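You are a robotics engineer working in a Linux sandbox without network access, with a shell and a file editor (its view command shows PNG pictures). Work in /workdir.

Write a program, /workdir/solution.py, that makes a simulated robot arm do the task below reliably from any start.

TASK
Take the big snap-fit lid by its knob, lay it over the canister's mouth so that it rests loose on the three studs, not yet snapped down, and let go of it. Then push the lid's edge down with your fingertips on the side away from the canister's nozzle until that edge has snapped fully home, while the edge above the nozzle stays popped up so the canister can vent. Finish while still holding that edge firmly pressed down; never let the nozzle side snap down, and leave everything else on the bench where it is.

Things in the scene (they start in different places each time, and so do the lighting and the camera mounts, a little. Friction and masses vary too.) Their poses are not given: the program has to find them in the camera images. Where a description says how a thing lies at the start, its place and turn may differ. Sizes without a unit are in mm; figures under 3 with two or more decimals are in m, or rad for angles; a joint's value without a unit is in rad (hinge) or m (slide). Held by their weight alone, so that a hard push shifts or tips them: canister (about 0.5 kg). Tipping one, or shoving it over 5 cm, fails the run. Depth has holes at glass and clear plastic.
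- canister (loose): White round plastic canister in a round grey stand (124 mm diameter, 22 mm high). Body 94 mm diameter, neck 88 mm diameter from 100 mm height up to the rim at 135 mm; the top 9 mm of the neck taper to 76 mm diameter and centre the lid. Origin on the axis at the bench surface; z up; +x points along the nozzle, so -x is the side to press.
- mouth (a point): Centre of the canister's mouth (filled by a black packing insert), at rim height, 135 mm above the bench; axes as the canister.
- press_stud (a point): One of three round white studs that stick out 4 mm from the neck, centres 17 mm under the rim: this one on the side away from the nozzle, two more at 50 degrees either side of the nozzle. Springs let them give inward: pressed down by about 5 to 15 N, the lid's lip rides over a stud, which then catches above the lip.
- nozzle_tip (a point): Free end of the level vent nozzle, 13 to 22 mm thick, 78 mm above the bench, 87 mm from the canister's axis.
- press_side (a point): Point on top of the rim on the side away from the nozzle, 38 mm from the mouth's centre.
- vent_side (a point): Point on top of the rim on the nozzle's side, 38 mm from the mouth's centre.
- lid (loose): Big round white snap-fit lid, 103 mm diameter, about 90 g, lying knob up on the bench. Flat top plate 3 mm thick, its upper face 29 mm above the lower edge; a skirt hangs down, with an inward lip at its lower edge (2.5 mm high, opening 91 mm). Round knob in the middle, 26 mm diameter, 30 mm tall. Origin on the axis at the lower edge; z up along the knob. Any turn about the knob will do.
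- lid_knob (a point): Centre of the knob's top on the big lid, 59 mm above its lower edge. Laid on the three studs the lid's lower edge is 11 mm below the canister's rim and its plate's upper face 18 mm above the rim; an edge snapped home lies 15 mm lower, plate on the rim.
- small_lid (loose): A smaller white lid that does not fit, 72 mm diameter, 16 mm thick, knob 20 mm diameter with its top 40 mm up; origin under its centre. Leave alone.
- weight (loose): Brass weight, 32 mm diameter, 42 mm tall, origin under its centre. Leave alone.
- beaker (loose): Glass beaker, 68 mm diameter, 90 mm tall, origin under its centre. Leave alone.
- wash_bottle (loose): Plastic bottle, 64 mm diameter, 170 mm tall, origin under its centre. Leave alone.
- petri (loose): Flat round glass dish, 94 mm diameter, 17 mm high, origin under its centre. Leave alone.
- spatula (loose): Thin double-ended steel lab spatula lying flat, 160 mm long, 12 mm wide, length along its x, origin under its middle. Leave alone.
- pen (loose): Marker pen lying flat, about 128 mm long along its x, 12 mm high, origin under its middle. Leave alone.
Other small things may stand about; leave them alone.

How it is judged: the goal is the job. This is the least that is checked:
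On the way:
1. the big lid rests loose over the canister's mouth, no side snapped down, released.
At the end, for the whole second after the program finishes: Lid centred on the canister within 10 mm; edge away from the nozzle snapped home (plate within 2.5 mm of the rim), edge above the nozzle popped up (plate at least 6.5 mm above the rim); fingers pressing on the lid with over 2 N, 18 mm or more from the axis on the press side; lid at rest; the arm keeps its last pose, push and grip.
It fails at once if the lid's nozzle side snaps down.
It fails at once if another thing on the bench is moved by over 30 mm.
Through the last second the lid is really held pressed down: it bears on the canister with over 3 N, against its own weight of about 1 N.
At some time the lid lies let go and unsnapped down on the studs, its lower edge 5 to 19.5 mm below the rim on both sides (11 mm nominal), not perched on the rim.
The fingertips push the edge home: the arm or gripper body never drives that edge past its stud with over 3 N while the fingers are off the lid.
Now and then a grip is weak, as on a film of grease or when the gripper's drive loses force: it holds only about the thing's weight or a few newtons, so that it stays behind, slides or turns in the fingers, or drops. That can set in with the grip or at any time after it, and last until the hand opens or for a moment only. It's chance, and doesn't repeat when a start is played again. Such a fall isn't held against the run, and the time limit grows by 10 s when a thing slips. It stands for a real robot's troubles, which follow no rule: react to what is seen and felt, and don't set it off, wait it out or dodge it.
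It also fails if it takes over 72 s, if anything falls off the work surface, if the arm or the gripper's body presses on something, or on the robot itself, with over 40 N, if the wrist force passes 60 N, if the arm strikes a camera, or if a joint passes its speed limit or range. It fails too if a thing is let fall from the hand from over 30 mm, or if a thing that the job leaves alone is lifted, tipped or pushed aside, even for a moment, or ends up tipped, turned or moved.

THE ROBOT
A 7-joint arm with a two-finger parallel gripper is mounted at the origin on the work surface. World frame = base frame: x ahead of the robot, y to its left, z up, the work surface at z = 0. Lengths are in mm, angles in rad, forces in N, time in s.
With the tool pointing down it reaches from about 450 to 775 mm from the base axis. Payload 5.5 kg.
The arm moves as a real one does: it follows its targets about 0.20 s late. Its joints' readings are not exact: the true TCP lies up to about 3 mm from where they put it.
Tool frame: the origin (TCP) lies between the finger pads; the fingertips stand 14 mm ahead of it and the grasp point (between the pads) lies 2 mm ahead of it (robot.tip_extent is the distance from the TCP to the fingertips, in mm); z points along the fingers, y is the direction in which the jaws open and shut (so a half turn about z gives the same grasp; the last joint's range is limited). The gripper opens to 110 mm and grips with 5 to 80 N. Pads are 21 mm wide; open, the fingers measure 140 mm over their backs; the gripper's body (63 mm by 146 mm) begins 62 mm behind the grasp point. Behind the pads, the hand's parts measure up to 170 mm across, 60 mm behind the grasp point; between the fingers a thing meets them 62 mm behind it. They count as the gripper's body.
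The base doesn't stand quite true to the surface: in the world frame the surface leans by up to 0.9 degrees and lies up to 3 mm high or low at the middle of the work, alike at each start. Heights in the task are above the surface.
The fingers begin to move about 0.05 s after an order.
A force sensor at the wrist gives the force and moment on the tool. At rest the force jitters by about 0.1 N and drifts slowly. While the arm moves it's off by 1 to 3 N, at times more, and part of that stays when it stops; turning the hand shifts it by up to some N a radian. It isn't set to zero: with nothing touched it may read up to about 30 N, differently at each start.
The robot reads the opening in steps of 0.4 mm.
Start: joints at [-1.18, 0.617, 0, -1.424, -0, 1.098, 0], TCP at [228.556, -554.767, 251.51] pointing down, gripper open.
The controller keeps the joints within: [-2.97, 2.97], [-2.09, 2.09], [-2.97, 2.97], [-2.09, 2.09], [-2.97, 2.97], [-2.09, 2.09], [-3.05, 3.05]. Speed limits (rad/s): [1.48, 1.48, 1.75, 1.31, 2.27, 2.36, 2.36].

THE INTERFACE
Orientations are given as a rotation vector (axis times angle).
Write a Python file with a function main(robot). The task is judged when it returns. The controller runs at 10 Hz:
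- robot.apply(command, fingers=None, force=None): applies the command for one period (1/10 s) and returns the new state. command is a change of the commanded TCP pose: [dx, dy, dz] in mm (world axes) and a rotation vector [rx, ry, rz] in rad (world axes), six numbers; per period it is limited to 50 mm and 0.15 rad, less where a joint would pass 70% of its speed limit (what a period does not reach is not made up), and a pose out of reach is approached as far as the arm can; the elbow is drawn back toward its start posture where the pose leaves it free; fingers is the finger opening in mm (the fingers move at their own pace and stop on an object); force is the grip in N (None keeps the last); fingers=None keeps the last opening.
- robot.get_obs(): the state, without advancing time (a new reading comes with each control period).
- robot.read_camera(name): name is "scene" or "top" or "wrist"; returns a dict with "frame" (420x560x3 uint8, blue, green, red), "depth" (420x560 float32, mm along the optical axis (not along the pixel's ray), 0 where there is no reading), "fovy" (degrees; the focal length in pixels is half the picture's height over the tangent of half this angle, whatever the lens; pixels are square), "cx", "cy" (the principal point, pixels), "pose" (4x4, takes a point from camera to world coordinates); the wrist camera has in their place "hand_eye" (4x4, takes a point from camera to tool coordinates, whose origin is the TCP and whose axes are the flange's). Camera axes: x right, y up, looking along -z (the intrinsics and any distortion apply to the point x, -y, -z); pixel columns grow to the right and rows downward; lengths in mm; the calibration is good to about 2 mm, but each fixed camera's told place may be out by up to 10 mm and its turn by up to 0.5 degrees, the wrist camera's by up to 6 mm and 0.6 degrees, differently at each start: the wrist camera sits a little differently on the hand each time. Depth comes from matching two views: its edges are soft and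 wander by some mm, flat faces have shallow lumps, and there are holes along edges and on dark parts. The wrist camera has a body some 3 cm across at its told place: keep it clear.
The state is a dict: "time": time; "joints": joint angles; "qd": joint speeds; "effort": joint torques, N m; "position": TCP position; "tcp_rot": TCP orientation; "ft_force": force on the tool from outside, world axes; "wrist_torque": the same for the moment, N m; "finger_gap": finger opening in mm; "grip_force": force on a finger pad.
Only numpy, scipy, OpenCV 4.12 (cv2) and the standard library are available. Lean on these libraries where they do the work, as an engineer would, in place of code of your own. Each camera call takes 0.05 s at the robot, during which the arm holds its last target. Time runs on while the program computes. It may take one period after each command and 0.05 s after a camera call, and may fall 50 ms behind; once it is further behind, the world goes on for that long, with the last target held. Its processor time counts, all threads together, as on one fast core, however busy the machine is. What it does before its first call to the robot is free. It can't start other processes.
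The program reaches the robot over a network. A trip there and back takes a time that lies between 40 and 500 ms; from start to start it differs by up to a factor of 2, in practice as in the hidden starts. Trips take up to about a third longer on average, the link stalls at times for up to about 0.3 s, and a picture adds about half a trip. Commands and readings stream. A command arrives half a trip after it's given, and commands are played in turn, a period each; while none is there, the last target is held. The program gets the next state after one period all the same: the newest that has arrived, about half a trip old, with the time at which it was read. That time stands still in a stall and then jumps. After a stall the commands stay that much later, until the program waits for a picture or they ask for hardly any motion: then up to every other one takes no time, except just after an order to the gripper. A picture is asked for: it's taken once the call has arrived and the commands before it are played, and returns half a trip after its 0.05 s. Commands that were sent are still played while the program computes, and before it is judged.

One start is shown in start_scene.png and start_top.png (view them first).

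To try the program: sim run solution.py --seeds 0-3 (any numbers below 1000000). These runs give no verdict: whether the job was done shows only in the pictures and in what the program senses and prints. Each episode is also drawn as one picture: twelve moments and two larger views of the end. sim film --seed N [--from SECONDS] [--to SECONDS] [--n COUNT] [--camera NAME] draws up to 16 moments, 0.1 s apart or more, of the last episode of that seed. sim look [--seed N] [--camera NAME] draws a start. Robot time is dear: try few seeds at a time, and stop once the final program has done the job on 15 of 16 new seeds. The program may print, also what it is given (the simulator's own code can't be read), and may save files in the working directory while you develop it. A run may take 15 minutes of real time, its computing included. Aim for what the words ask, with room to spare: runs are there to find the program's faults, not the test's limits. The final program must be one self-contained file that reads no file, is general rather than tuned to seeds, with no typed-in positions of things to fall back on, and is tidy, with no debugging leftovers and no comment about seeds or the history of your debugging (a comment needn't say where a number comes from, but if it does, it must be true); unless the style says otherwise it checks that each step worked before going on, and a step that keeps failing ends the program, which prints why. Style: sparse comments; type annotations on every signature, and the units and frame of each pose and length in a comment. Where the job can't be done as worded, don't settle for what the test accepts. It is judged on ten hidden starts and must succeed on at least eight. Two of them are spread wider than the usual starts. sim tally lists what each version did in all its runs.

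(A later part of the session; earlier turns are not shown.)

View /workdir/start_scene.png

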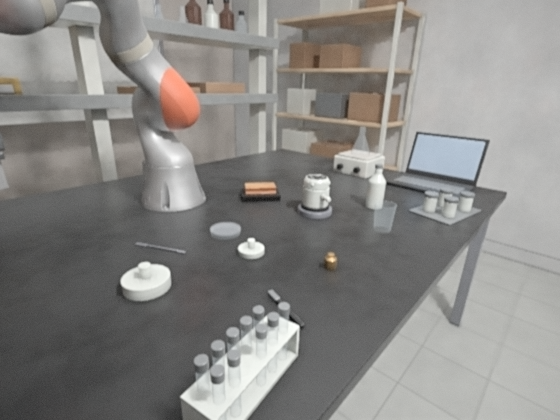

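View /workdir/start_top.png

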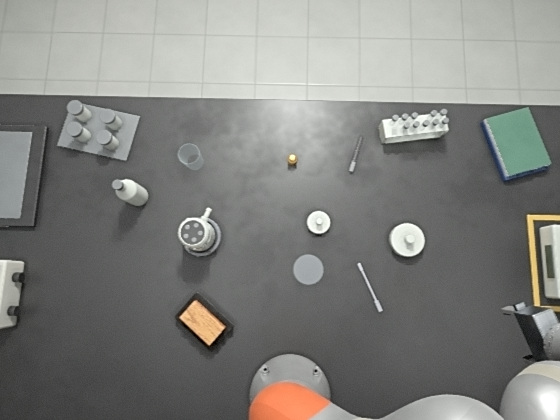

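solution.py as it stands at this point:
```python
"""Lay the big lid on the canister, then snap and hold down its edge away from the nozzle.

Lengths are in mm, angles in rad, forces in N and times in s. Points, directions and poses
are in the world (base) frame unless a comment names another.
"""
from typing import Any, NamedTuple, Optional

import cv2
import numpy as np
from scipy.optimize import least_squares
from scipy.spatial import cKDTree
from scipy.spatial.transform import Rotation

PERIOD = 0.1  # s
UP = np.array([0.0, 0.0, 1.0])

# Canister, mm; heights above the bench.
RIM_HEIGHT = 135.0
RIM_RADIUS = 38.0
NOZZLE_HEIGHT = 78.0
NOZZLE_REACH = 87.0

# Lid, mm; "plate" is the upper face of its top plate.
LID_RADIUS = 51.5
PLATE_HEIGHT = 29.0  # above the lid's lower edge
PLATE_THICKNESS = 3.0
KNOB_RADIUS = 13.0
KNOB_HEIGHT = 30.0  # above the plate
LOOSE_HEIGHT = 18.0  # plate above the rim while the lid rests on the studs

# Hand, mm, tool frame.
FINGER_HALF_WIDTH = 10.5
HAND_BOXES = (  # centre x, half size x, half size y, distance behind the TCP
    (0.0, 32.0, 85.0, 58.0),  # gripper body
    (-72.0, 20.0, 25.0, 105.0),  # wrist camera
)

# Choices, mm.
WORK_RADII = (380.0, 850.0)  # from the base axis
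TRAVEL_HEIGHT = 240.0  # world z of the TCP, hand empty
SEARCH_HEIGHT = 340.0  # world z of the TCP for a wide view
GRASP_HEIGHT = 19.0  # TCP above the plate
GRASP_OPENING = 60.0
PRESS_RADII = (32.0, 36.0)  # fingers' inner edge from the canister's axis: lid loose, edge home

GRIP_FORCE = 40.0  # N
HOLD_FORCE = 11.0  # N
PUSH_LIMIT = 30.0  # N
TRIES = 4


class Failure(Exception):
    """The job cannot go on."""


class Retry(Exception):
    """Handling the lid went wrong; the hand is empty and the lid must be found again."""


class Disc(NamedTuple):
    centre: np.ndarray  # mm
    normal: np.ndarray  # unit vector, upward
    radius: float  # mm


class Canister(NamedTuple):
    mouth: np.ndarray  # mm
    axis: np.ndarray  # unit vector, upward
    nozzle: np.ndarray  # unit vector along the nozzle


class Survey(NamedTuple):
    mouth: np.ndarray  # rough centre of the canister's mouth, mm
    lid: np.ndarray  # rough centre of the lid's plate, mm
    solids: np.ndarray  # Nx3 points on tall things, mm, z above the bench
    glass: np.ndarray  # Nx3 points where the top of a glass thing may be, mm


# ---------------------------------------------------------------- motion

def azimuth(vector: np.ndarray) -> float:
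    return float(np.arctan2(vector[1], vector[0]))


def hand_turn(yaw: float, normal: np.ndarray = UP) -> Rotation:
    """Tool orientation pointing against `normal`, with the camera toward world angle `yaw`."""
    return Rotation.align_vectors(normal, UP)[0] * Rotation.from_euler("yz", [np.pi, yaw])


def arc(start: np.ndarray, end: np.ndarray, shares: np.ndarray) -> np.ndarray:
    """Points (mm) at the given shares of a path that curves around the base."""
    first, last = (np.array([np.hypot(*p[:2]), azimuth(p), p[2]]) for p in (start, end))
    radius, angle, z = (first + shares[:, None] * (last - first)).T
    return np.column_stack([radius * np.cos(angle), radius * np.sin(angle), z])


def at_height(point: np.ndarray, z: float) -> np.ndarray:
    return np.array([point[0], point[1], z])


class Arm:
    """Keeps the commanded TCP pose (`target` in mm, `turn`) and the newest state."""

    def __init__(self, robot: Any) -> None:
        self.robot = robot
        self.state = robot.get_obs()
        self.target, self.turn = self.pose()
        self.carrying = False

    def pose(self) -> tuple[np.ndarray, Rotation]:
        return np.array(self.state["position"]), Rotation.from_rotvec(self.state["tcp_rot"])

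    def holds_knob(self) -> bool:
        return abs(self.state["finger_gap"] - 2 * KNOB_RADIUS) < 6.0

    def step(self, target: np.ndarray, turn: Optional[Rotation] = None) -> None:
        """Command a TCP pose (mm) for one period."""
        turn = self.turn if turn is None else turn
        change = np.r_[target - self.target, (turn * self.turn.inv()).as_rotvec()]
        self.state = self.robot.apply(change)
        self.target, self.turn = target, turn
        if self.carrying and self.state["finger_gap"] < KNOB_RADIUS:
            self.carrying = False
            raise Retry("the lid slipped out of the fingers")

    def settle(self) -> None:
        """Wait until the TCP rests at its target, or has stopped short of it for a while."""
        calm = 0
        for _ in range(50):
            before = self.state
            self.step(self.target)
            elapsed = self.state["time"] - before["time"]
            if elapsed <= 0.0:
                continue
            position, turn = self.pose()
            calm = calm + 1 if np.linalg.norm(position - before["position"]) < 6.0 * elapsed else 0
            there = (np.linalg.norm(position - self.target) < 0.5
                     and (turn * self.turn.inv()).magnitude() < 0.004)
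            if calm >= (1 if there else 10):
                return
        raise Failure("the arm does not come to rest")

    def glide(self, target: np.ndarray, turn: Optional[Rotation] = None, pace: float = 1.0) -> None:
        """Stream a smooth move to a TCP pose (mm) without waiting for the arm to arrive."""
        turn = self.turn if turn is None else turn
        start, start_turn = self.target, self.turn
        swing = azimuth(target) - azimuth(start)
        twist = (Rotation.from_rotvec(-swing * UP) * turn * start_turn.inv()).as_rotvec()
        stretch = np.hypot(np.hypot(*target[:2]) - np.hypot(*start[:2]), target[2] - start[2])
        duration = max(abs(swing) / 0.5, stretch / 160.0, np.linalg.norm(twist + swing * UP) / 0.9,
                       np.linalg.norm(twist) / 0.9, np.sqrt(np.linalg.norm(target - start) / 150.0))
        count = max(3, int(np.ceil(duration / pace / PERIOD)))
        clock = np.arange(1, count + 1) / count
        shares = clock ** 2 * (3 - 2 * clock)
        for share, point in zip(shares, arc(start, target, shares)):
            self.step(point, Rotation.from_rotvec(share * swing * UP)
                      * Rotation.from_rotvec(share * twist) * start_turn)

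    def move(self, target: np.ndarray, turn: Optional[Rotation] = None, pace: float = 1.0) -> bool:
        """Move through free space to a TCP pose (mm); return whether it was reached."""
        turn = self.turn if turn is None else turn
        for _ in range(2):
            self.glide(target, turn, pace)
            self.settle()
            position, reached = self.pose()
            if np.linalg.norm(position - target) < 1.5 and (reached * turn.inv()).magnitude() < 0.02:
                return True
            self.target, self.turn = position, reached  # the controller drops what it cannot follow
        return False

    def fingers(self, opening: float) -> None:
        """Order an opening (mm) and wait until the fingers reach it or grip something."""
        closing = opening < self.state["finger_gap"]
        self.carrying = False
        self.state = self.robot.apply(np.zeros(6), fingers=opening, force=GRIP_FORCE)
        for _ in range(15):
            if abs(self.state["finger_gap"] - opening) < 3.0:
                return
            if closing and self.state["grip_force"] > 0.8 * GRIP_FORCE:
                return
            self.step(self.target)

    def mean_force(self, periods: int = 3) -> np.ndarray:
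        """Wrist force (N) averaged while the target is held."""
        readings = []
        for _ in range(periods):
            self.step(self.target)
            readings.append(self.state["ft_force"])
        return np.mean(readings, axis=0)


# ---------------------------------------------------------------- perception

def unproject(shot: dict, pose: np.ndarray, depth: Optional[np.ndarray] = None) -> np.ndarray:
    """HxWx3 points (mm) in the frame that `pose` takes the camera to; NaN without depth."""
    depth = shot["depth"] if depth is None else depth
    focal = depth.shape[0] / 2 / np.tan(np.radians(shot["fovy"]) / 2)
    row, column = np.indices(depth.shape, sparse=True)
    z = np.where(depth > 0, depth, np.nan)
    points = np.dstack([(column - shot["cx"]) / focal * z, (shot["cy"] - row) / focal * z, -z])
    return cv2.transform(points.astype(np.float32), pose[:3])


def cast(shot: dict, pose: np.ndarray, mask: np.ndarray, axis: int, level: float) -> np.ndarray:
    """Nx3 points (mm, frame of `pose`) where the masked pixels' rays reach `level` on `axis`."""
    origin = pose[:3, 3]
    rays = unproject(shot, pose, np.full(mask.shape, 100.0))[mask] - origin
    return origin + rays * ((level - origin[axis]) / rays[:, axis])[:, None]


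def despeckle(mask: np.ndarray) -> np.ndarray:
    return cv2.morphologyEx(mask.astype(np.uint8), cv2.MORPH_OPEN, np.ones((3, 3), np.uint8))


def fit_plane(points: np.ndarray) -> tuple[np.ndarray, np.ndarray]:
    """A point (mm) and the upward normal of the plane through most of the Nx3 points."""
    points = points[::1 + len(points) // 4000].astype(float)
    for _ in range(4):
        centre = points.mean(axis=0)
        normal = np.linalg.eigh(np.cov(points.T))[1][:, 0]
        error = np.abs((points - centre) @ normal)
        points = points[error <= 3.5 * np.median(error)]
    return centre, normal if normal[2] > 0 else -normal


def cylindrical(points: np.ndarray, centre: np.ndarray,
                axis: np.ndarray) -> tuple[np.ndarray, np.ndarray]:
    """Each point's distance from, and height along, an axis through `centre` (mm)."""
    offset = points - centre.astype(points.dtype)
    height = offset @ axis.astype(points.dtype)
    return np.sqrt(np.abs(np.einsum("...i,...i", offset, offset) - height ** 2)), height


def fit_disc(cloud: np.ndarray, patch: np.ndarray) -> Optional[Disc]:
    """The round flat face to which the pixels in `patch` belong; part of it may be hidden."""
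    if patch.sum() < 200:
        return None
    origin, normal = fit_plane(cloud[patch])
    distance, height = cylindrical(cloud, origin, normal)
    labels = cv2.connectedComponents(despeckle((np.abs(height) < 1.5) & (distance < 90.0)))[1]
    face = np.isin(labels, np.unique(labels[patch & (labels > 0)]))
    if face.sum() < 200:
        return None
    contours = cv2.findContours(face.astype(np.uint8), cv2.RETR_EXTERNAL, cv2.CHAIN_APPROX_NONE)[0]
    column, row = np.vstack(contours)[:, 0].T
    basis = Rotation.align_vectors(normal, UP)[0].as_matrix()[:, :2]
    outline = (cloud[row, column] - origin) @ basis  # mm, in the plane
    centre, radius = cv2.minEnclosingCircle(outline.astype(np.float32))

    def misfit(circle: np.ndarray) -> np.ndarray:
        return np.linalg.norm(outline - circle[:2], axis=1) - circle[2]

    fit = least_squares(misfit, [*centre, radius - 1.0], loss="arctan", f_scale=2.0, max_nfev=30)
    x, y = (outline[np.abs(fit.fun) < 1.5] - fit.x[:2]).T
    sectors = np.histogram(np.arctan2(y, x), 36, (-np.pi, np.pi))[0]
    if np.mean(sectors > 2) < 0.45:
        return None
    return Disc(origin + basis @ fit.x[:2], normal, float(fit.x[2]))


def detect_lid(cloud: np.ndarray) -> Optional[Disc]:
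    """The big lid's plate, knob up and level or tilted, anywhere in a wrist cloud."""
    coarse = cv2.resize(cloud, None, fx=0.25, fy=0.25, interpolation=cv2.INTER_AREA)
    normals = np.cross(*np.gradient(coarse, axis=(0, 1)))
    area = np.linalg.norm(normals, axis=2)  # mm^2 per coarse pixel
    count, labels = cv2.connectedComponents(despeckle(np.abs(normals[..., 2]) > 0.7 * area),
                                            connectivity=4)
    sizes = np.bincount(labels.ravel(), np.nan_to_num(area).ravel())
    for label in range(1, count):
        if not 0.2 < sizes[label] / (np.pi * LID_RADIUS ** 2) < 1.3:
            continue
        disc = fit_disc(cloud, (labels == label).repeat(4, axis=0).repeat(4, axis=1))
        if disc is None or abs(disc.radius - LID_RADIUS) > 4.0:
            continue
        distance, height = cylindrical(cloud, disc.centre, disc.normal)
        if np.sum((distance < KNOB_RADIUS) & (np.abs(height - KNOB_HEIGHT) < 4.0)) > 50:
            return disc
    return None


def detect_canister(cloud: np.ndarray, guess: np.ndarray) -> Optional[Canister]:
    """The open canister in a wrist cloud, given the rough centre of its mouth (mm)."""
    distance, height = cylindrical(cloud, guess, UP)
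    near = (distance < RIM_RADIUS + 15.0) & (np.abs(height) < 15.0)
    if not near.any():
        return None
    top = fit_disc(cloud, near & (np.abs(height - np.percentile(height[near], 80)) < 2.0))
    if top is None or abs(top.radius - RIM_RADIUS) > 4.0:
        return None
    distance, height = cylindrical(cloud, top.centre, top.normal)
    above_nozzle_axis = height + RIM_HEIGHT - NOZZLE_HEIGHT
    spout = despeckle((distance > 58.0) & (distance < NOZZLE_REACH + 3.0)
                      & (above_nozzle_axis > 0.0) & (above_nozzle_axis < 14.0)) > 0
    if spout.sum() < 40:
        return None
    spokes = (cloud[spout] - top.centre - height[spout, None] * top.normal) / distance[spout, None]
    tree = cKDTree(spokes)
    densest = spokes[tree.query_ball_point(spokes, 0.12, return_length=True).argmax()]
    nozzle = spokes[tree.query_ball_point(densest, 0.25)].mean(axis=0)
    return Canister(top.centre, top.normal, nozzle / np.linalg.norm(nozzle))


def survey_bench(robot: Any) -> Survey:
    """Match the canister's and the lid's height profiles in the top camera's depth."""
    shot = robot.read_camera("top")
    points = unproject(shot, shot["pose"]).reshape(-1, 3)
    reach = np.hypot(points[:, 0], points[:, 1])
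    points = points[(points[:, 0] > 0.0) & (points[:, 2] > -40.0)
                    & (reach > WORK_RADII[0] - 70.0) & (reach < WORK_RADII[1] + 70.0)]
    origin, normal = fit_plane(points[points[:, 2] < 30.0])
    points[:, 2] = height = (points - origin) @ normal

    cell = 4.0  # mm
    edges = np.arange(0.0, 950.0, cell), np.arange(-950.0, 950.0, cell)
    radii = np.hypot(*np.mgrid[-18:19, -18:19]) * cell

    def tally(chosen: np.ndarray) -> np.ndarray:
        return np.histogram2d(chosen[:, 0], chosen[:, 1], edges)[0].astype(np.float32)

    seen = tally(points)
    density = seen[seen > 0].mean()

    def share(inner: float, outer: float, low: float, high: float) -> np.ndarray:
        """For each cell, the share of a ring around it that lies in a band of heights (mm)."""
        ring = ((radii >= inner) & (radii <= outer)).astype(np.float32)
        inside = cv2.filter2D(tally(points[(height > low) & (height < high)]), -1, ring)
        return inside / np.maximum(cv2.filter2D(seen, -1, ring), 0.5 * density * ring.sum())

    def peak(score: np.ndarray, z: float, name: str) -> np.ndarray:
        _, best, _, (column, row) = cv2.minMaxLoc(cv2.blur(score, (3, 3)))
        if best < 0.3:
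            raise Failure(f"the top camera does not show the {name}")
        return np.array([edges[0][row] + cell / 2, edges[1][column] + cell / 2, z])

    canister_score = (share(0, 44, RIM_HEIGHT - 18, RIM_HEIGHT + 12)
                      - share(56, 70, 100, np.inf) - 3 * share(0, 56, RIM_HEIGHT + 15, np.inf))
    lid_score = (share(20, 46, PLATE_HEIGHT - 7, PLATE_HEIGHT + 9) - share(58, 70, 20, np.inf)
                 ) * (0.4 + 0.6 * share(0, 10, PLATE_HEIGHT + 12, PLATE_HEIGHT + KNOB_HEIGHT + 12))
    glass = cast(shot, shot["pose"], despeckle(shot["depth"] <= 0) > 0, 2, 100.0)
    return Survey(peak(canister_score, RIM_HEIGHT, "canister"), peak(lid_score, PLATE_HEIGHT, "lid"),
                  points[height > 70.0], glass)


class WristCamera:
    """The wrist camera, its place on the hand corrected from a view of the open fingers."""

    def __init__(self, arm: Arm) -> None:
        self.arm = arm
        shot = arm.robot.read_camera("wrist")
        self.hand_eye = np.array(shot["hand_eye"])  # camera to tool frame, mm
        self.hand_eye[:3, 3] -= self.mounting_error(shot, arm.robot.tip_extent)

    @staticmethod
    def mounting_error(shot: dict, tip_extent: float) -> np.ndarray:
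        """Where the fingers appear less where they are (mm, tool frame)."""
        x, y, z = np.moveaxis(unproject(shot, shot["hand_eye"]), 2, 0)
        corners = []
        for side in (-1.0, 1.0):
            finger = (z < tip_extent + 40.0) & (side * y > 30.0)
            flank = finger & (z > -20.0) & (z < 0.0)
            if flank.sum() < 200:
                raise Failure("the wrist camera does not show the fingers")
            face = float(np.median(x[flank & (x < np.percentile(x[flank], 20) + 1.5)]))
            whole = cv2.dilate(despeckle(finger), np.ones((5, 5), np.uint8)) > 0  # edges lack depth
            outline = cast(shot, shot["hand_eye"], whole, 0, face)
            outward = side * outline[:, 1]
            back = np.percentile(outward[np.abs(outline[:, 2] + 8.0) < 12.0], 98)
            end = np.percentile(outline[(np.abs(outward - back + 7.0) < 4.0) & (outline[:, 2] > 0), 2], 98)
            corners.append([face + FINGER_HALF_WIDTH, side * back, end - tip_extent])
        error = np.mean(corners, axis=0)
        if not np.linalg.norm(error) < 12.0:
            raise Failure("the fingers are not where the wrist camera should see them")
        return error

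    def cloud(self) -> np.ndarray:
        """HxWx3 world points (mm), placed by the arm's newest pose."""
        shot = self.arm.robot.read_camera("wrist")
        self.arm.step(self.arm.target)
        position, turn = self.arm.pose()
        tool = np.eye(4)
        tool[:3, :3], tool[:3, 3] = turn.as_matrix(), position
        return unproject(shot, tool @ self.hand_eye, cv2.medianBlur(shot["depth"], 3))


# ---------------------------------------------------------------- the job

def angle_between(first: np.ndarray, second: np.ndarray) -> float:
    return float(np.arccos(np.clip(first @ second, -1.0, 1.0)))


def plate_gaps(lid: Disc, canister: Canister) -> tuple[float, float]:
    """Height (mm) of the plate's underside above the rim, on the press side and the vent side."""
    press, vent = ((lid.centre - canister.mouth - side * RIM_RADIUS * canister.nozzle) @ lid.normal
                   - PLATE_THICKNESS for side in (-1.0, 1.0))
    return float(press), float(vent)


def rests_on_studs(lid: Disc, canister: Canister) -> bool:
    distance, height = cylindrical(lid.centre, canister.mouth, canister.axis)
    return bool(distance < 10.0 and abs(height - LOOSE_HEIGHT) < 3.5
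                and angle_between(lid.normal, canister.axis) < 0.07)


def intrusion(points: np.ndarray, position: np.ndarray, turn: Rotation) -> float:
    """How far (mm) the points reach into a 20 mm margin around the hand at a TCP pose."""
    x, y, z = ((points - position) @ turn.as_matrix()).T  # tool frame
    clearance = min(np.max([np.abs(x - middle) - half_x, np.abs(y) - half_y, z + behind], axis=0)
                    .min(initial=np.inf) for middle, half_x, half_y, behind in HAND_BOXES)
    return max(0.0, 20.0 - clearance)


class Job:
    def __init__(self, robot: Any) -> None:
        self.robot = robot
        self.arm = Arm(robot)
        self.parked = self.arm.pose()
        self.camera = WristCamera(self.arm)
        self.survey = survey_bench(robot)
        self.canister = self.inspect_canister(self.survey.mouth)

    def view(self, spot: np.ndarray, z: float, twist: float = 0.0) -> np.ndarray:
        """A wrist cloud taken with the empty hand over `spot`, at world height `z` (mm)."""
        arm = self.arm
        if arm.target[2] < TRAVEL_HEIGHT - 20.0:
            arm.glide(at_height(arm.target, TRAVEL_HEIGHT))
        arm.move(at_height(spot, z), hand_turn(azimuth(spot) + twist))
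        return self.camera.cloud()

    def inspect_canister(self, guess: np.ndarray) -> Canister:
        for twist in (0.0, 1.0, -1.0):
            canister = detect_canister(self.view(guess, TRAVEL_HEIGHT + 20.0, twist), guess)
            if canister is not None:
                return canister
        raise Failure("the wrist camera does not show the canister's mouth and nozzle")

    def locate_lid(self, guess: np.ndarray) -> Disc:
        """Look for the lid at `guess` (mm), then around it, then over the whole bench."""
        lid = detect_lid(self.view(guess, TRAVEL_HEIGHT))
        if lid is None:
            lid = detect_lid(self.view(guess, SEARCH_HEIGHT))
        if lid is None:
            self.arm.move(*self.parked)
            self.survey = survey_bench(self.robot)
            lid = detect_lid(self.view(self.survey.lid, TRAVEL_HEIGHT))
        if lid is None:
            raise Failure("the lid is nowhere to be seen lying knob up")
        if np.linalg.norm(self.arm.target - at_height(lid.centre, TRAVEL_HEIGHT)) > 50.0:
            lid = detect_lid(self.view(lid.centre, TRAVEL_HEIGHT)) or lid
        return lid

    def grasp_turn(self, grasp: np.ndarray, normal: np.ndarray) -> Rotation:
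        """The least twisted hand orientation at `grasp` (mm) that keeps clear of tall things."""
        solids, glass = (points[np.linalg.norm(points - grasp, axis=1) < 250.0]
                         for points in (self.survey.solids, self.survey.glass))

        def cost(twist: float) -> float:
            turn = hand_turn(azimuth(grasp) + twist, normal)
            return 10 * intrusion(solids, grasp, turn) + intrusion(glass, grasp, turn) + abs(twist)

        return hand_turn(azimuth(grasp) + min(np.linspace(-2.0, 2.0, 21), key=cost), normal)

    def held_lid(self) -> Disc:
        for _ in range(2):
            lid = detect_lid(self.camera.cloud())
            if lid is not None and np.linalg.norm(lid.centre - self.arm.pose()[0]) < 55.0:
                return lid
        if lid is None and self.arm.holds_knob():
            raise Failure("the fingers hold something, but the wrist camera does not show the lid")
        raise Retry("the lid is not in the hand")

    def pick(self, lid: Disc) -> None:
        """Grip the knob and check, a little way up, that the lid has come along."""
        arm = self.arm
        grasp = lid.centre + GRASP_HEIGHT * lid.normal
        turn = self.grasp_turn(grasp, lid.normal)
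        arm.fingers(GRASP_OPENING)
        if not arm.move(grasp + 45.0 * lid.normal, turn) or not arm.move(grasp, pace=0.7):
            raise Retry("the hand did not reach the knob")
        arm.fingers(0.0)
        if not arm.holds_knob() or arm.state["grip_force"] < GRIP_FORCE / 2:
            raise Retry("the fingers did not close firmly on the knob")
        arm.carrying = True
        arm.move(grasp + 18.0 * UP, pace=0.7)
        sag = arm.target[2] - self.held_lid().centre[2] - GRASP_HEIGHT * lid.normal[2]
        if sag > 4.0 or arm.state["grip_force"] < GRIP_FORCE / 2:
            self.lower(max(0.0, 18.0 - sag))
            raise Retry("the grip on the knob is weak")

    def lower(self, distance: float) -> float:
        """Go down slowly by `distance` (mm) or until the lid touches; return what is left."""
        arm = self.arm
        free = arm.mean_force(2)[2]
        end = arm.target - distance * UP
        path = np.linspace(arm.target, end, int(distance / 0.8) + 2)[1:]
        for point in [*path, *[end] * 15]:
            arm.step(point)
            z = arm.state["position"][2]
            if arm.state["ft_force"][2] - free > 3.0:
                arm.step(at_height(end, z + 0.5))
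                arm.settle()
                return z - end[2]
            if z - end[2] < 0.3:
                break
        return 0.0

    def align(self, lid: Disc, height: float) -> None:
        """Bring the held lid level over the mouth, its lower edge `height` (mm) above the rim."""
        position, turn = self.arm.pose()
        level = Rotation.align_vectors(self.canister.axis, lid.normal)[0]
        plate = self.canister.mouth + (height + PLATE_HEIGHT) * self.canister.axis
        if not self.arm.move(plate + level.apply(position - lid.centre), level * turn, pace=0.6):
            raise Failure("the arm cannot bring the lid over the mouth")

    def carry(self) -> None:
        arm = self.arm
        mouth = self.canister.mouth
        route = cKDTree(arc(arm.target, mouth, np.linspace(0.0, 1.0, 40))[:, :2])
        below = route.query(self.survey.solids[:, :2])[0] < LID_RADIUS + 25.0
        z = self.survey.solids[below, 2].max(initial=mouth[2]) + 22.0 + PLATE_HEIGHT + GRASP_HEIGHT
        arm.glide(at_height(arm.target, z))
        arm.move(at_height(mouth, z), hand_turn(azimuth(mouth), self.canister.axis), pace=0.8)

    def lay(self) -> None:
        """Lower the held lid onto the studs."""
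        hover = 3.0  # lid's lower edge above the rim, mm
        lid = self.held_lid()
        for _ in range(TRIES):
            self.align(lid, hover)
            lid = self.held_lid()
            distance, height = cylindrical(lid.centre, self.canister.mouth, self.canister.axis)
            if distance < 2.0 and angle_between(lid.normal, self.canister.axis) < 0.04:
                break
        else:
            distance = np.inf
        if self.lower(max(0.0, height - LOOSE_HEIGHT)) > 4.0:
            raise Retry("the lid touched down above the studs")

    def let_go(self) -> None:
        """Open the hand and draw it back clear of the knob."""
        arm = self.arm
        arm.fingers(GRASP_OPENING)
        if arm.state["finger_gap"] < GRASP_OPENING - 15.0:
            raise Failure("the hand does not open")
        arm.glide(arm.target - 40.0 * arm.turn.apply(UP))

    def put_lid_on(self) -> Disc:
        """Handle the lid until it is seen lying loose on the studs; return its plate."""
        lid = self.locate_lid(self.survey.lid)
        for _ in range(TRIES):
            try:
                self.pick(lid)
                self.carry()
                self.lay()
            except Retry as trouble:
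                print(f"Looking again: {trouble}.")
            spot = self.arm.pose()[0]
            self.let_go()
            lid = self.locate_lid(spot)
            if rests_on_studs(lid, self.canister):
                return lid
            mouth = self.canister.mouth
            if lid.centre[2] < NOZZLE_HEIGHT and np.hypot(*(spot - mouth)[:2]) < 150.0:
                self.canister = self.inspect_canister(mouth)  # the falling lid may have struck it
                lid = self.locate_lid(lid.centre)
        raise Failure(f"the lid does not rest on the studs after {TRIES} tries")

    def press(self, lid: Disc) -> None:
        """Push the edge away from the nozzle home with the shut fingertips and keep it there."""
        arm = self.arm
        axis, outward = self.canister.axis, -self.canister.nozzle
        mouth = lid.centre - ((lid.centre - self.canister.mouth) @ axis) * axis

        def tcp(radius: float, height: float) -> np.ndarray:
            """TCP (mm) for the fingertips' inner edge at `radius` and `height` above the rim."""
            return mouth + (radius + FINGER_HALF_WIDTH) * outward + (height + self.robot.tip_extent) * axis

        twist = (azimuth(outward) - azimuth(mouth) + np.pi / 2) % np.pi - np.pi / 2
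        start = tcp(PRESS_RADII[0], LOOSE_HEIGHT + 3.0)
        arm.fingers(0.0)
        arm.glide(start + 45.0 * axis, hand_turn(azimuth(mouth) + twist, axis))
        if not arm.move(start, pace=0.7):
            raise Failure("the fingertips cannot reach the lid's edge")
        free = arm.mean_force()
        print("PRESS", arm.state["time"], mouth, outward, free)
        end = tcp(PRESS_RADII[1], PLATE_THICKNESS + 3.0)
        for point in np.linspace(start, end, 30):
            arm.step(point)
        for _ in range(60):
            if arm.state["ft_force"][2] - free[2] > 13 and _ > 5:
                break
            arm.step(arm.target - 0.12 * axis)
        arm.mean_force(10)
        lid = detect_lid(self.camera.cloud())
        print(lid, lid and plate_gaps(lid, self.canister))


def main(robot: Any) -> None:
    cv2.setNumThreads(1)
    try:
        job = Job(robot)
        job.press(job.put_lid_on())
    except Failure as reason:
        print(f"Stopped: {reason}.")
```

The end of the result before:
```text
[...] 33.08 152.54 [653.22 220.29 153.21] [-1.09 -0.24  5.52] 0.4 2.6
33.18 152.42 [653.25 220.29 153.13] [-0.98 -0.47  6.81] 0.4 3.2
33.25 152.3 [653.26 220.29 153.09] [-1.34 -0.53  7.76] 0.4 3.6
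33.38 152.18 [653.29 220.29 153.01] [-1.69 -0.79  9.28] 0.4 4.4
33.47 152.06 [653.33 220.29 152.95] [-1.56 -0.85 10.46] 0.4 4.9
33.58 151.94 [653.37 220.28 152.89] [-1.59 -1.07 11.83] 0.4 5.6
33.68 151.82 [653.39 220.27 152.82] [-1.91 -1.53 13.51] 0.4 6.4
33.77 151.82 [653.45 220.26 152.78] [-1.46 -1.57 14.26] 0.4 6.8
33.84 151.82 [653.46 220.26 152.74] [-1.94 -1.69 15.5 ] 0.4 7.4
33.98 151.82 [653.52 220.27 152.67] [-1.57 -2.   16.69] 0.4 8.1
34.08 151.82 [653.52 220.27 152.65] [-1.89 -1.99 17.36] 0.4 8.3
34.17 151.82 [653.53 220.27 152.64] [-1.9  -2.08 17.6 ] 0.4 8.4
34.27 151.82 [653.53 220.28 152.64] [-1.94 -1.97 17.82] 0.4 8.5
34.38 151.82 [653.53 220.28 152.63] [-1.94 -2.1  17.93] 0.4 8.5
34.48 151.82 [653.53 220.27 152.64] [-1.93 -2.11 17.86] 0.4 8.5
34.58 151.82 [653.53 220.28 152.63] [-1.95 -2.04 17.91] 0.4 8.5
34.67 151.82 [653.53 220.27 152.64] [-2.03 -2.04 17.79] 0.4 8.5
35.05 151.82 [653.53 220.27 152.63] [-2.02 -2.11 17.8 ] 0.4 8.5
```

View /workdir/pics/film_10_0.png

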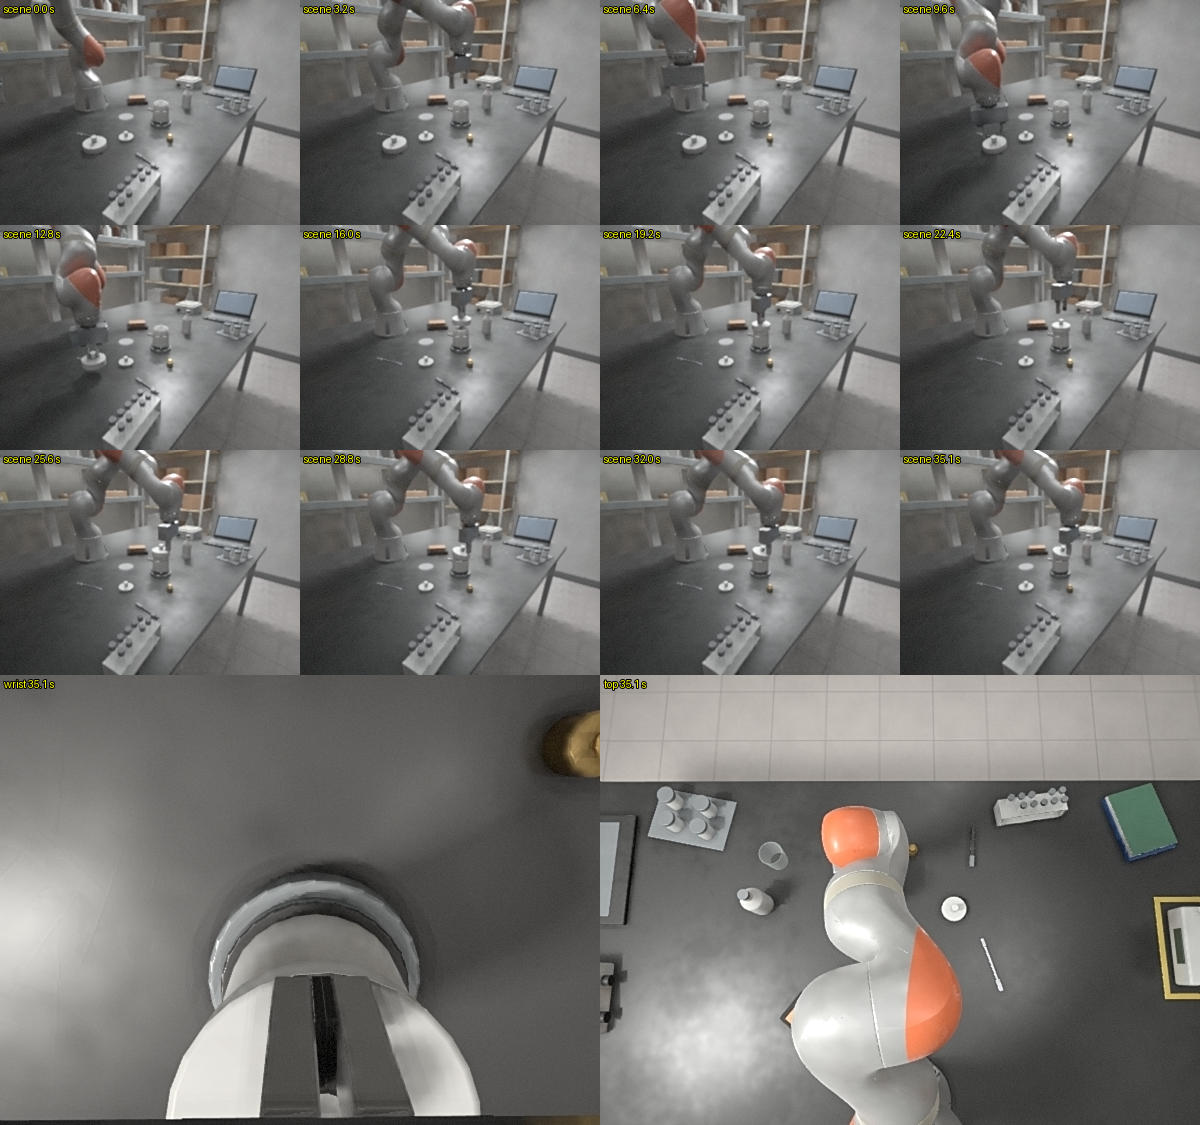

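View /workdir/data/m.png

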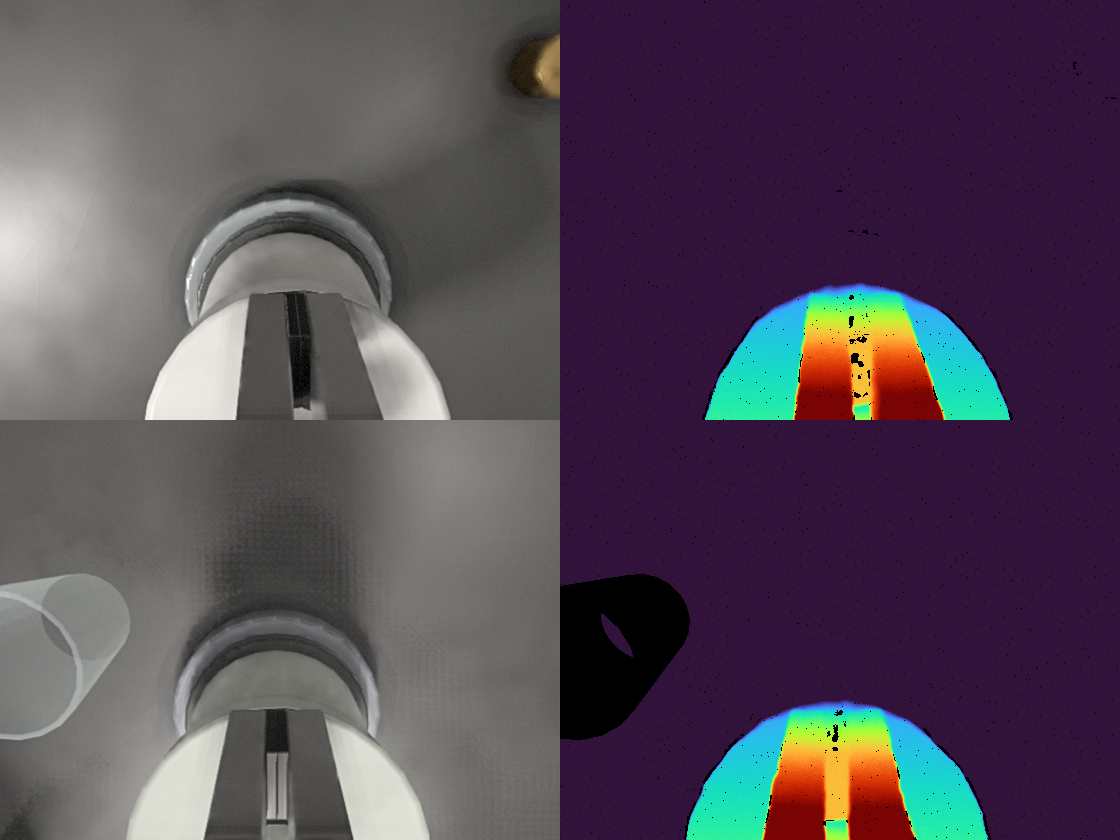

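```bash
cd /workdir; python3 - <<'E'
s=open('solution.py').read()
def rep(a,b):
    global s
    assert s.count(a)==1,a
    s=s.replace(a,b)
def span(a,b,new):
    global s
    i=s.index(a);j=s.index(b,i);s=s[:i]+new+s[j:]
span('def plate_gaps(','def rests_on_studs','''def plate_gaps(cloud: np.ndarray, canister: Canister) -> tuple[float, float]:
    """Height (mm) of the plate's underside above the rim, on the press side and the vent side."""
    distance, height = cylindrical(cloud, canister.mouth, canister.axis)
    aside = np.abs((cloud - canister.mouth) @ np.cross(canister.axis, canister.nozzle))
    plate = (distance < RIM_RADIUS + 5.0) & (aside > KNOB_RADIUS + 7.0) & (np.abs(height - 15.0) < 18.0)
    if plate.sum() < 200:
        raise Failure("the wrist camera does not show the lid under the fingertips")
    origin, normal = fit_plane(cloud[plate])
    press, vent = ((origin - canister.mouth - side * RIM_RADIUS * canister.nozzle) @ normal
                   - PLATE_THICKNESS for side in (-1.0, 1.0))
    return float(press), float(vent)


''')
rep('''    nozzle = spokes[tree.query_ball_point(densest, 0.25)].mean(axis=0)
''','''    along = tree.query_ball_point(densest, 0.25)
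    if np.ptp(distance[spout][along]) < 15.0:
        return None
    nozzle = spokes[along].mean(axis=0)
''')
rep('points[height > 70.0], glass','points[height > 12.0], glass')
rep('points on tall things','points on things on the bench')
rep('HOLD_FORCE = 11.0  # N\nPUSH_LIMIT = 30.0  # N\n','HOLD_FORCES = (12.0, 19.0, 26.0)  # N, tried in turn until the edge is home\n')
rep('TRAVEL_HEIGHT = 240.0','VIEW_RADII = (440.0, 740.0)  # TCP from the base axis while looking\nTRAVEL_HEIGHT = 240.0')
rep('GRASP_OPENING = 60.0\n','GRASP_OPENING = 60.0\nTRIAL_LIFT = 18.0\nCARRY_CLEARANCE = 26.0  # lid\'s lower edge above the things it passes over\nHOVER_HEIGHT = 4.0  # lid\'s lower edge above the rim before it is let down\n')
rep('''        arm.move(at_height(spot, z), hand_turn(azimuth(spot) + twist))
''','''        radius = np.hypot(*spot[:2])
        arm.move(at_height(spot * np.clip(radius, *VIEW_RADII) / radius, z),
                 hand_turn(azimuth(spot) + twist))
''')
span('    def held_lid(','    def lower(','''    def held_lid(self) -> Disc:
        for _ in range(3):
            cloud = self.camera.cloud()
            position, turn = self.arm.pose()
            nearby = cloud[np.linalg.norm(cloud - position, axis=2) < 70.0]
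            if np.sum(turn.inv().apply(nearby - position)[:, 0] < -20.0) < 300:
                raise Retry("the lid is not in the hand")
            lid = detect_lid(cloud)
            if lid is not None:
                return lid
        raise Failure("the wrist camera cannot make out the lid in the hand")

    def pick(self, lid: Disc) -> None:
        """Grip the knob and check, a little way up, that the lid has come along."""
        arm = self.arm
        grasp = lid.centre + GRASP_HEIGHT * lid.normal
        arm.fingers(GRASP_OPENING)
        if not arm.move(grasp + 45.0 * lid.normal, self.grasp_turn(grasp, lid.normal)):
            raise Retry("the hand did not get above the knob")
        now = detect_lid(self.camera.cloud())
        if now is not None and np.linalg.norm(now.centre - lid.centre) > 5.0:
            raise Retry("the lid has moved")
        if not arm.move(grasp, pace=0.7):
            raise Retry("the hand did not reach the knob")
        arm.fingers(0.0)
        if not arm.holds_knob():
            raise Retry("the fingers did not close firmly on the knob")
        arm.carrying = True
        arm.move(grasp + TRIAL_LIFT * UP, pace=0.7)
        rise = self.held_lid().centre[2] - lid.centre[2]
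        if rise < TRIAL_LIFT - 4.0 or not arm.holds_knob():
            self.lower(rise)
            raise Retry("the grip on the knob is weak")

''')
rep('''        return abs(self.state["finger_gap"] - 2 * KNOB_RADIUS) < 6.0
''','''        return (abs(self.state["finger_gap"] - 2 * KNOB_RADIUS) < 6.0
                and self.state["grip_force"] > GRIP_FORCE / 2)
''')
span('    def lower(','    def align(','''    def lower(self, distance: float) -> None:
        """Go down slowly by `distance` (mm), stopping sooner if the lid touches down."""
        arm = self.arm
        if distance <= 0.0:
            return
        free = arm.mean_force(2)[2]
        end = arm.target - distance * UP
        path = np.linspace(arm.target, end, int(distance / 0.6) + 2)[1:]
        for point in [*path, *[end] * 15]:
            arm.step(point)
            z = arm.state["position"][2]
            if arm.state["ft_force"][2] - free > 3.0:
                arm.step(at_height(end, z + 0.5))
                arm.settle()
                return
            if z - end[2] < 0.3:
                return

''')
rep('''        z = self.survey.solids[below, 2].max(initial=mouth[2]) + 22.0 + PLATE_HEIGHT + GRASP_HEIGHT
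''','''        tallest = float(self.survey.solids[below, 2].max(initial=mouth[2]))
        z = tallest + CARRY_CLEARANCE + PLATE_HEIGHT + GRASP_HEIGHT
''')
span('    def lay(','    def let_go(','''    def lay(self) -> None:
        """Centre the lid as it hangs in the hand, then let it down onto the studs."""
        lid = self.held_lid()
        for _ in range(TRIES):
            self.align(lid, HOVER_HEIGHT)
            lid = self.held_lid()
            distance, height = cylindrical(lid.centre, self.canister.mouth, self.canister.axis)
            if distance < 2.0 and angle_between(lid.normal, self.canister.axis) < 0.05:
                self.lower(float(height) - LOOSE_HEIGHT)
                return
        raise Failure("the lid keeps shifting in the fingers")

''')
span('            mouth = self.canister.mouth\n            if lid.centre[2] <','        raise Failure(f"the lid does not rest','')
span('    def press(','def main(','''    def bear_down(self, force: float, free: float) -> None:
        """Creep until the tool pushes down steadily with `force` more than `free` (N)."""
        arm = self.arm
        steady = 0
        for _ in range(100):
            lack = force - (arm.state["ft_force"][2] - free)
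            steady = steady + 1 if abs(lack) < 3.0 else 0
            if steady == 7:
                return
            arm.step(arm.target - (0.0 if steady else 0.01 * lack) * self.canister.axis)
        raise Failure("the fingertips find no firm support on the lid")

    def press(self, lid: Disc) -> None:
        """Push the edge away from the nozzle home with the shut fingertips and keep it there."""
        arm = self.arm
        axis, outward = self.canister.axis, -self.canister.nozzle
        mouth = lid.centre - ((lid.centre - self.canister.mouth) @ axis) * axis

        def tcp(radius: float, height: float) -> np.ndarray:
            """TCP (mm) for the fingertips' inner edge at `radius` and `height` above the rim."""
            return (mouth + (radius + FINGER_HALF_WIDTH) * outward
                    + (height + self.robot.tip_extent) * axis)

        start = tcp(PRESS_RADII[0], LOOSE_HEIGHT + 4.0)
        end = tcp(PRESS_RADII[1], PLATE_THICKNESS + 2.0)  # the plate shifts outward as it tilts
        twist = (azimuth(outward) - azimuth(mouth) + np.pi / 2) % np.pi - np.pi / 2
        arm.fingers(0.0)
        arm.glide(start + 45.0 * axis, hand_turn(azimuth(mouth) + twist, axis))
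        if arm.state["finger_gap"] > 5.0:
            raise Failure("the fingers do not shut")
        if not arm.move(start, pace=0.7):
            raise Failure("the fingertips cannot reach the lid's edge")
        free = arm.mean_force()[2]
        for point in np.linspace(start, end, 30):
            arm.step(point)
            if arm.state["ft_force"][2] - free > HOLD_FORCES[1]:
                arm.step(arm.pose()[0])
                break
        for force in HOLD_FORCES:
            self.bear_down(force, free)
            pressed, vent = plate_gaps(self.camera.cloud(), self.canister._replace(mouth=mouth))
            if vent < 6.5:
                raise Failure("the lid's nozzle side has gone down")
            if pressed < 1.5:
                print(f"Done: holding with {arm.state['ft_force'][2] - free:.1f} N; the plate is "
                      f"{pressed:.1f} mm above the rim there and {vent:.1f} mm over the nozzle.")
                return
        raise Failure(f"the pressed edge stays {pressed:.1f} mm above the rim")


''')
open('solution.py','w').write(s)
E
cat solution.py tail.py > dev.py; sim run dev.py --seeds 2-7
```

```text
seed 2: ran (35.34 s)
  peaks (forces smoothed over 0.04 s; joint_speed as a share of its limit): {'wrist_N': 11.61, 'joint_speed': 0.41}
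  printed:
       4.5 Canister(mouth=array([503.85, 187.78, 134.41]), axis=array([-0.01,  0.  ,  1.  ]), nozzle=array([-0.81, -0.59, -0.01]))
       7.6 locate_lid lid-mouth [  72.23 -480.77 -106.31] lid-tcp [  -9.92    3.   -211.9 ] tilt 0.008 r 49.6
       13.0 held_lid lid-mouth [  72.71 -481.15  -90.4 ] lid-tcp [  0.64  -0.42 -21.04] tilt 0.013 r 50.3
       17.3 held_lid lid-mouth [ 0.83  0.16 53.53] lid-tcp [  0.87   0.18 -26.27] tilt 0.004 r 50.3
       18.8 held_lid lid-mouth [-0.43  0.09 32.96] lid-tcp [  1.     0.14 -26.28] tilt 0.001 r 50.3
       24.7 locate_lid lid-mouth [-0.74 -0.53 17.48] lid-tcp [  0.7   -0.47 -88.11] tilt 0.01 r 50.0
    Done: holding with 11.4 N; the plate is -0.5 mm above the rim there and 18.0 mm over the nozzle.
    id 17556 inspect_canister@0.0 locate_lid@4.5 pick@7.6 held_lid@12.7 carry@13.0 lay@16.9 held_lid@16.9 held_lid@18.5 lower@18.8 let_go@22.0 locate_lid@23.1 press@24.7
seed 3: ran (35.14 s)
  peaks (forces smoothed over 0.04 s; joint_speed as a share of its limit): {'wrist_N': 13.59, 'joint_speed': 0.42}
  printed:
       4.5 Canister(mouth=array([529.77, 211.01, 133.82]), axis=array([-0.01, -0.01,  1.  ]), nozzle=array([0.87, 0.5 , 0.01]))
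       7.3 locate_lid lid-mouth [ -59.64 -482.23 -107.74] lid-tcp [   0.12   12.77 -213.92] tilt 0.001 r 49.8
       13.2 held_lid lid-mouth [ -58.58 -482.58  -89.4 ] lid-tcp [  1.19  -0.21 -18.62] tilt 0.005 r 50.8
       17.8 held_lid lid-mouth [ 1.1   0.83 62.11] lid-tcp [  1.13   0.84 -18.64] tilt 0.005 r 50.8
       19.5 held_lid lid-mouth [-0.22 -0.31 32.96] lid-tcp [  1.13   0.7  -18.65] tilt 0.0 r 50.8
       25.1 locate_lid lid-mouth [-0.59 -0.39 17.84] lid-tcp [  0.73   0.61 -88.33] tilt 0.005 r 50.5
    Done: holding with 13.6 N; the plate is -0.4 mm above the rim there and 17.5 mm over the nozzle.
    id 206902 inspect_canister@0.0 locate_lid@4.5 pick@7.3 held_lid@12.8 carry@13.2 lay@17.3 held_lid@17.3 held_lid@19.1 lower@19.5 let_go@22.6 locate_lid@23.6 press@25.1
seed 4: ran (44.56 s, 0.05 s of it while the program computed)
  peaks (forces smoothed over 0.04 s; joint_speed as a share of its limit): {'wrist_N': 11.67, 'joint_speed': 0.42}
  printed:
       4.7 Canister(mouth=array([562.2 , 139.46, 135.31]), axis=array([-0.01, -0.  ,  1.  ]), nozzle=array([-0.85, -0.53, -0.01]))
       7.3 locate_lid lid-mouth [  37.6  -399.32 -106.31] lid-tcp [   5.8     4.12 -211.  ] tilt 0.005 r 49.6
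       13.0 held_lid lid-mouth [  38.65 -399.5  -106.35] lid-tcp [  1.17  -0.07 -37.  ] tilt 0.004 r 50.5
    Looking again: the grip on the knob is weak.
       16.1 locate_lid lid-mouth [  37.76 -399.08 -106.23] lid-tcp [   0.28    0.36 -210.92] tilt 0.005 r 49.5
       21.6 held_lid lid-mouth [  38.75 -399.46  -88.49] lid-tcp [  1.11  -0.27 -19.21] tilt 0.005 r 50.6
       25.7 held_lid lid-mouth [ 1.33  0.4  60.53] lid-tcp [  1.36   0.4  -19.19] tilt 0.001 r 50.5
       27.4 held_lid lid-mouth [-0.28 -0.17 32.99] lid-tcp [  1.36   0.32 -19.16] tilt 0.001 r 50.5
       33.2 locate_lid lid-mouth [-0.66 -0.21 17.77] lid-tcp [  0.97   0.28 -86.91] tilt 0.004 r 50.2
    Done: holding with 11.7 N; the plate is -0.4 mm above the rim there and 18.6 mm over the nozzle.
    id 524397 inspect_canister@0.0 locate_lid@4.7 pick@7.3 held_lid@12.6 lower@13.0 let_go@13.0 locate_lid@14.0 pick@16.1 held_lid@21.2 carry@21.6 lay@25.3 held_lid@25.3 held_lid@27.0 lower@27.4 let_go@30.6 locate_lid@31.6 press@33.2
seed 5: ran (34.6 s)
  peaks (forces smoothed over 0.04 s; joint_speed as a share of its limit): {'wrist_N': 13.19, 'joint_speed': 0.47}
  printed:
       4.5 Canister(mouth=array([494.88, 169.98, 133.67]), axis=array([-0.01, -0.  ,  1.  ]), nozzle=array([ 0.26, -0.97, -0.  ]))
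       7.0 locate_lid lid-mouth [   8.32 -328.14 -106.69] lid-tcp [  -2.8     5.83 -213.02] tilt 0.005 r 49.9
       12.5 held_lid lid-mouth [   8.63 -328.3   -88.05] lid-tcp [  0.46  -0.12 -18.33] tilt 0.006 r 50.9
       16.4 held_lid lid-mouth [ 0.63  0.09 62.17] lid-tcp [  0.66   0.1  -18.34] tilt 0.0 r 50.8
       18.1 held_lid lid-mouth [-0.42 -0.12 32.97] lid-tcp [  0.62   0.15 -18.35] tilt 0.001 r 50.8
       23.6 locate_lid lid-mouth [-0.62 -0.31 18.  ] lid-tcp [  0.4   -0.08 -88.32] tilt 0.001 r 50.4
    Done: holding with 13.0 N; the plate is -0.1 mm above the rim there and 18.5 mm over the nozzle.
    id 91535 inspect_canister@0.0 locate_lid@4.5 pick@7.0 held_lid@12.1 carry@12.5 lay@16.1 held_lid@16.1 held_lid@17.7 lower@18.1 let_go@21.2 locate_lid@22.2 press@23.6
seed 6: ran (50.79 s, 0.06 s of it while the program computed)
  peaks (forces smoothed over 0.04 s; joint_speed as a share of its limit): {'wrist_N': 12.75, 'joint_speed': 0.49}
  printed:
       4.6 Canister(mouth=array([619.09, 227.82, 135.53]), axis=array([-0.01, -0.  ,  1.  ]), nozzle=array([ 0.73, -0.68,  0.  ]))
       6.9 locate_lid lid-mouth [ -97.6  -266.28 -107.39] lid-tcp [  -0.51    5.53 -211.86] tilt 0.002 r 49.6
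       12.2 held_lid lid-mouth [ -96.49 -266.2  -107.1 ] lid-tcp [  1.22   0.19 -36.68] tilt 0.005 r 50.6
    Looking again: the grip on the knob is weak.
       15.4 locate_lid lid-mouth [ -97.7  -266.   -107.28] lid-tcp [   0.      0.39 -211.72] tilt 0.005 r 49.5
       20.6 held_lid lid-mouth [ -96.72 -265.92 -107.16] lid-tcp [  1.08   0.21 -36.85] tilt 0.003 r 50.7
    Looking again: the grip on the knob is weak.
       23.8 locate_lid lid-mouth [ -97.48 -265.56 -107.31] lid-tcp [   0.31    0.58 -211.76] tilt 0.003 r 49.5
       28.7 held_lid lid-mouth [ -96.46 -265.68  -89.2 ] lid-tcp [  1.13  -0.03 -18.85] tilt 0.005 r 50.7
       32.5 held_lid lid-mouth [ 1.19  0.42 61.19] lid-tcp [  1.22   0.43 -18.88] tilt 0.003 r 50.6
       34.0 held_lid lid-mouth [-0.26 -0.13 32.98] lid-tcp [  1.23   0.4  -18.88] tilt 0.001 r 50.6
       39.6 locate_lid lid-mouth [-0.66 -0.32 17.74] lid-tcp [  0.83   0.21 -86.71] tilt 0.005 r 50.3
    Done: holding with 12.3 N; the plate is -0.5 mm above the rim there and 17.6 mm over the nozzle.
    id 217828 inspect_canister@0.0 locate_lid@4.6 pick@6.9 held_lid@11.9 lower@12.2 let_go@12.6 locate_lid@13.6 pick@15.4 held_lid@20.1 lower@20.6 let_go@20.8 locate_lid@21.9 pick@23.8 held_lid@28.3 carry@28.7 lay@32.1 held_lid@32.1 held_lid@33.7 lower@34.0 let_go@37.2 locate_lid@38.2 press@39.6
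seed 7: ran (34.29 s, 0.06 s of it while the program computed)
  peaks (forces smoothed over 0.04 s; joint_speed as a share of its limit): {'wrist_N': 11.02, 'joint_speed': 0.47}
  printed:
       4.3 Canister(mouth=array([597.92, 128.05, 135.49]), axis=array([-0.01,  0.  ,  1.  ]), nozzle=array([-0.11, -0.99,  0.  ]))
       6.9 locate_lid lid-mouth [ -51.94 -374.67 -107.04] lid-tcp [  -4.02    9.36 -211.55] tilt 0.008 r 49.9
       12.0 held_lid lid-mouth [ -50.34 -375.29  -89.23] lid-tcp [  1.6   -0.54 -19.16] tilt 0.006 r 50.8
       16.1 held_lid lid-mouth [ 1.88  0.42 61.67] lid-tcp [  1.9    0.43 -19.13] tilt 0.001 r 50.6
       17.7 held_lid lid-mouth [-0.2   0.03 32.97] lid-tcp [  1.89   0.45 -19.14] tilt 0.0 r 50.7
       23.1 locate_lid lid-mouth [-0.87 -0.4  17.78] lid-tcp [  1.21   0.02 -86.73] tilt 0.008 r 50.4
    Done: holding with 11.0 N; the plate is -0.0 mm above the rim there and 18.1 mm over the nozzle.
    id 122609 inspect_canister@0.0 locate_lid@4.3 pick@6.9 held_lid@11.7 carry@12.0 lay@15.8 held_lid@15.8 held_lid@17.4 lower@17.7 let_go@20.7 locate_lid@21.7 press@23.1
seed 2 drawn, picture: /workdir/pics/film_16_2.png
seed 3 drawn, picture: /workdir/pics/film_16_3.png
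seed 4 drawn, picture: /workdir/pics/film_16_4.png
seed 5 drawn, picture: /workdir/pics/film_16_5.png
seed 6 drawn, picture: /workdir/pics/film_16_6.png
seed 7 drawn, picture: /workdir/pics/film_16_7.png
6 run
```

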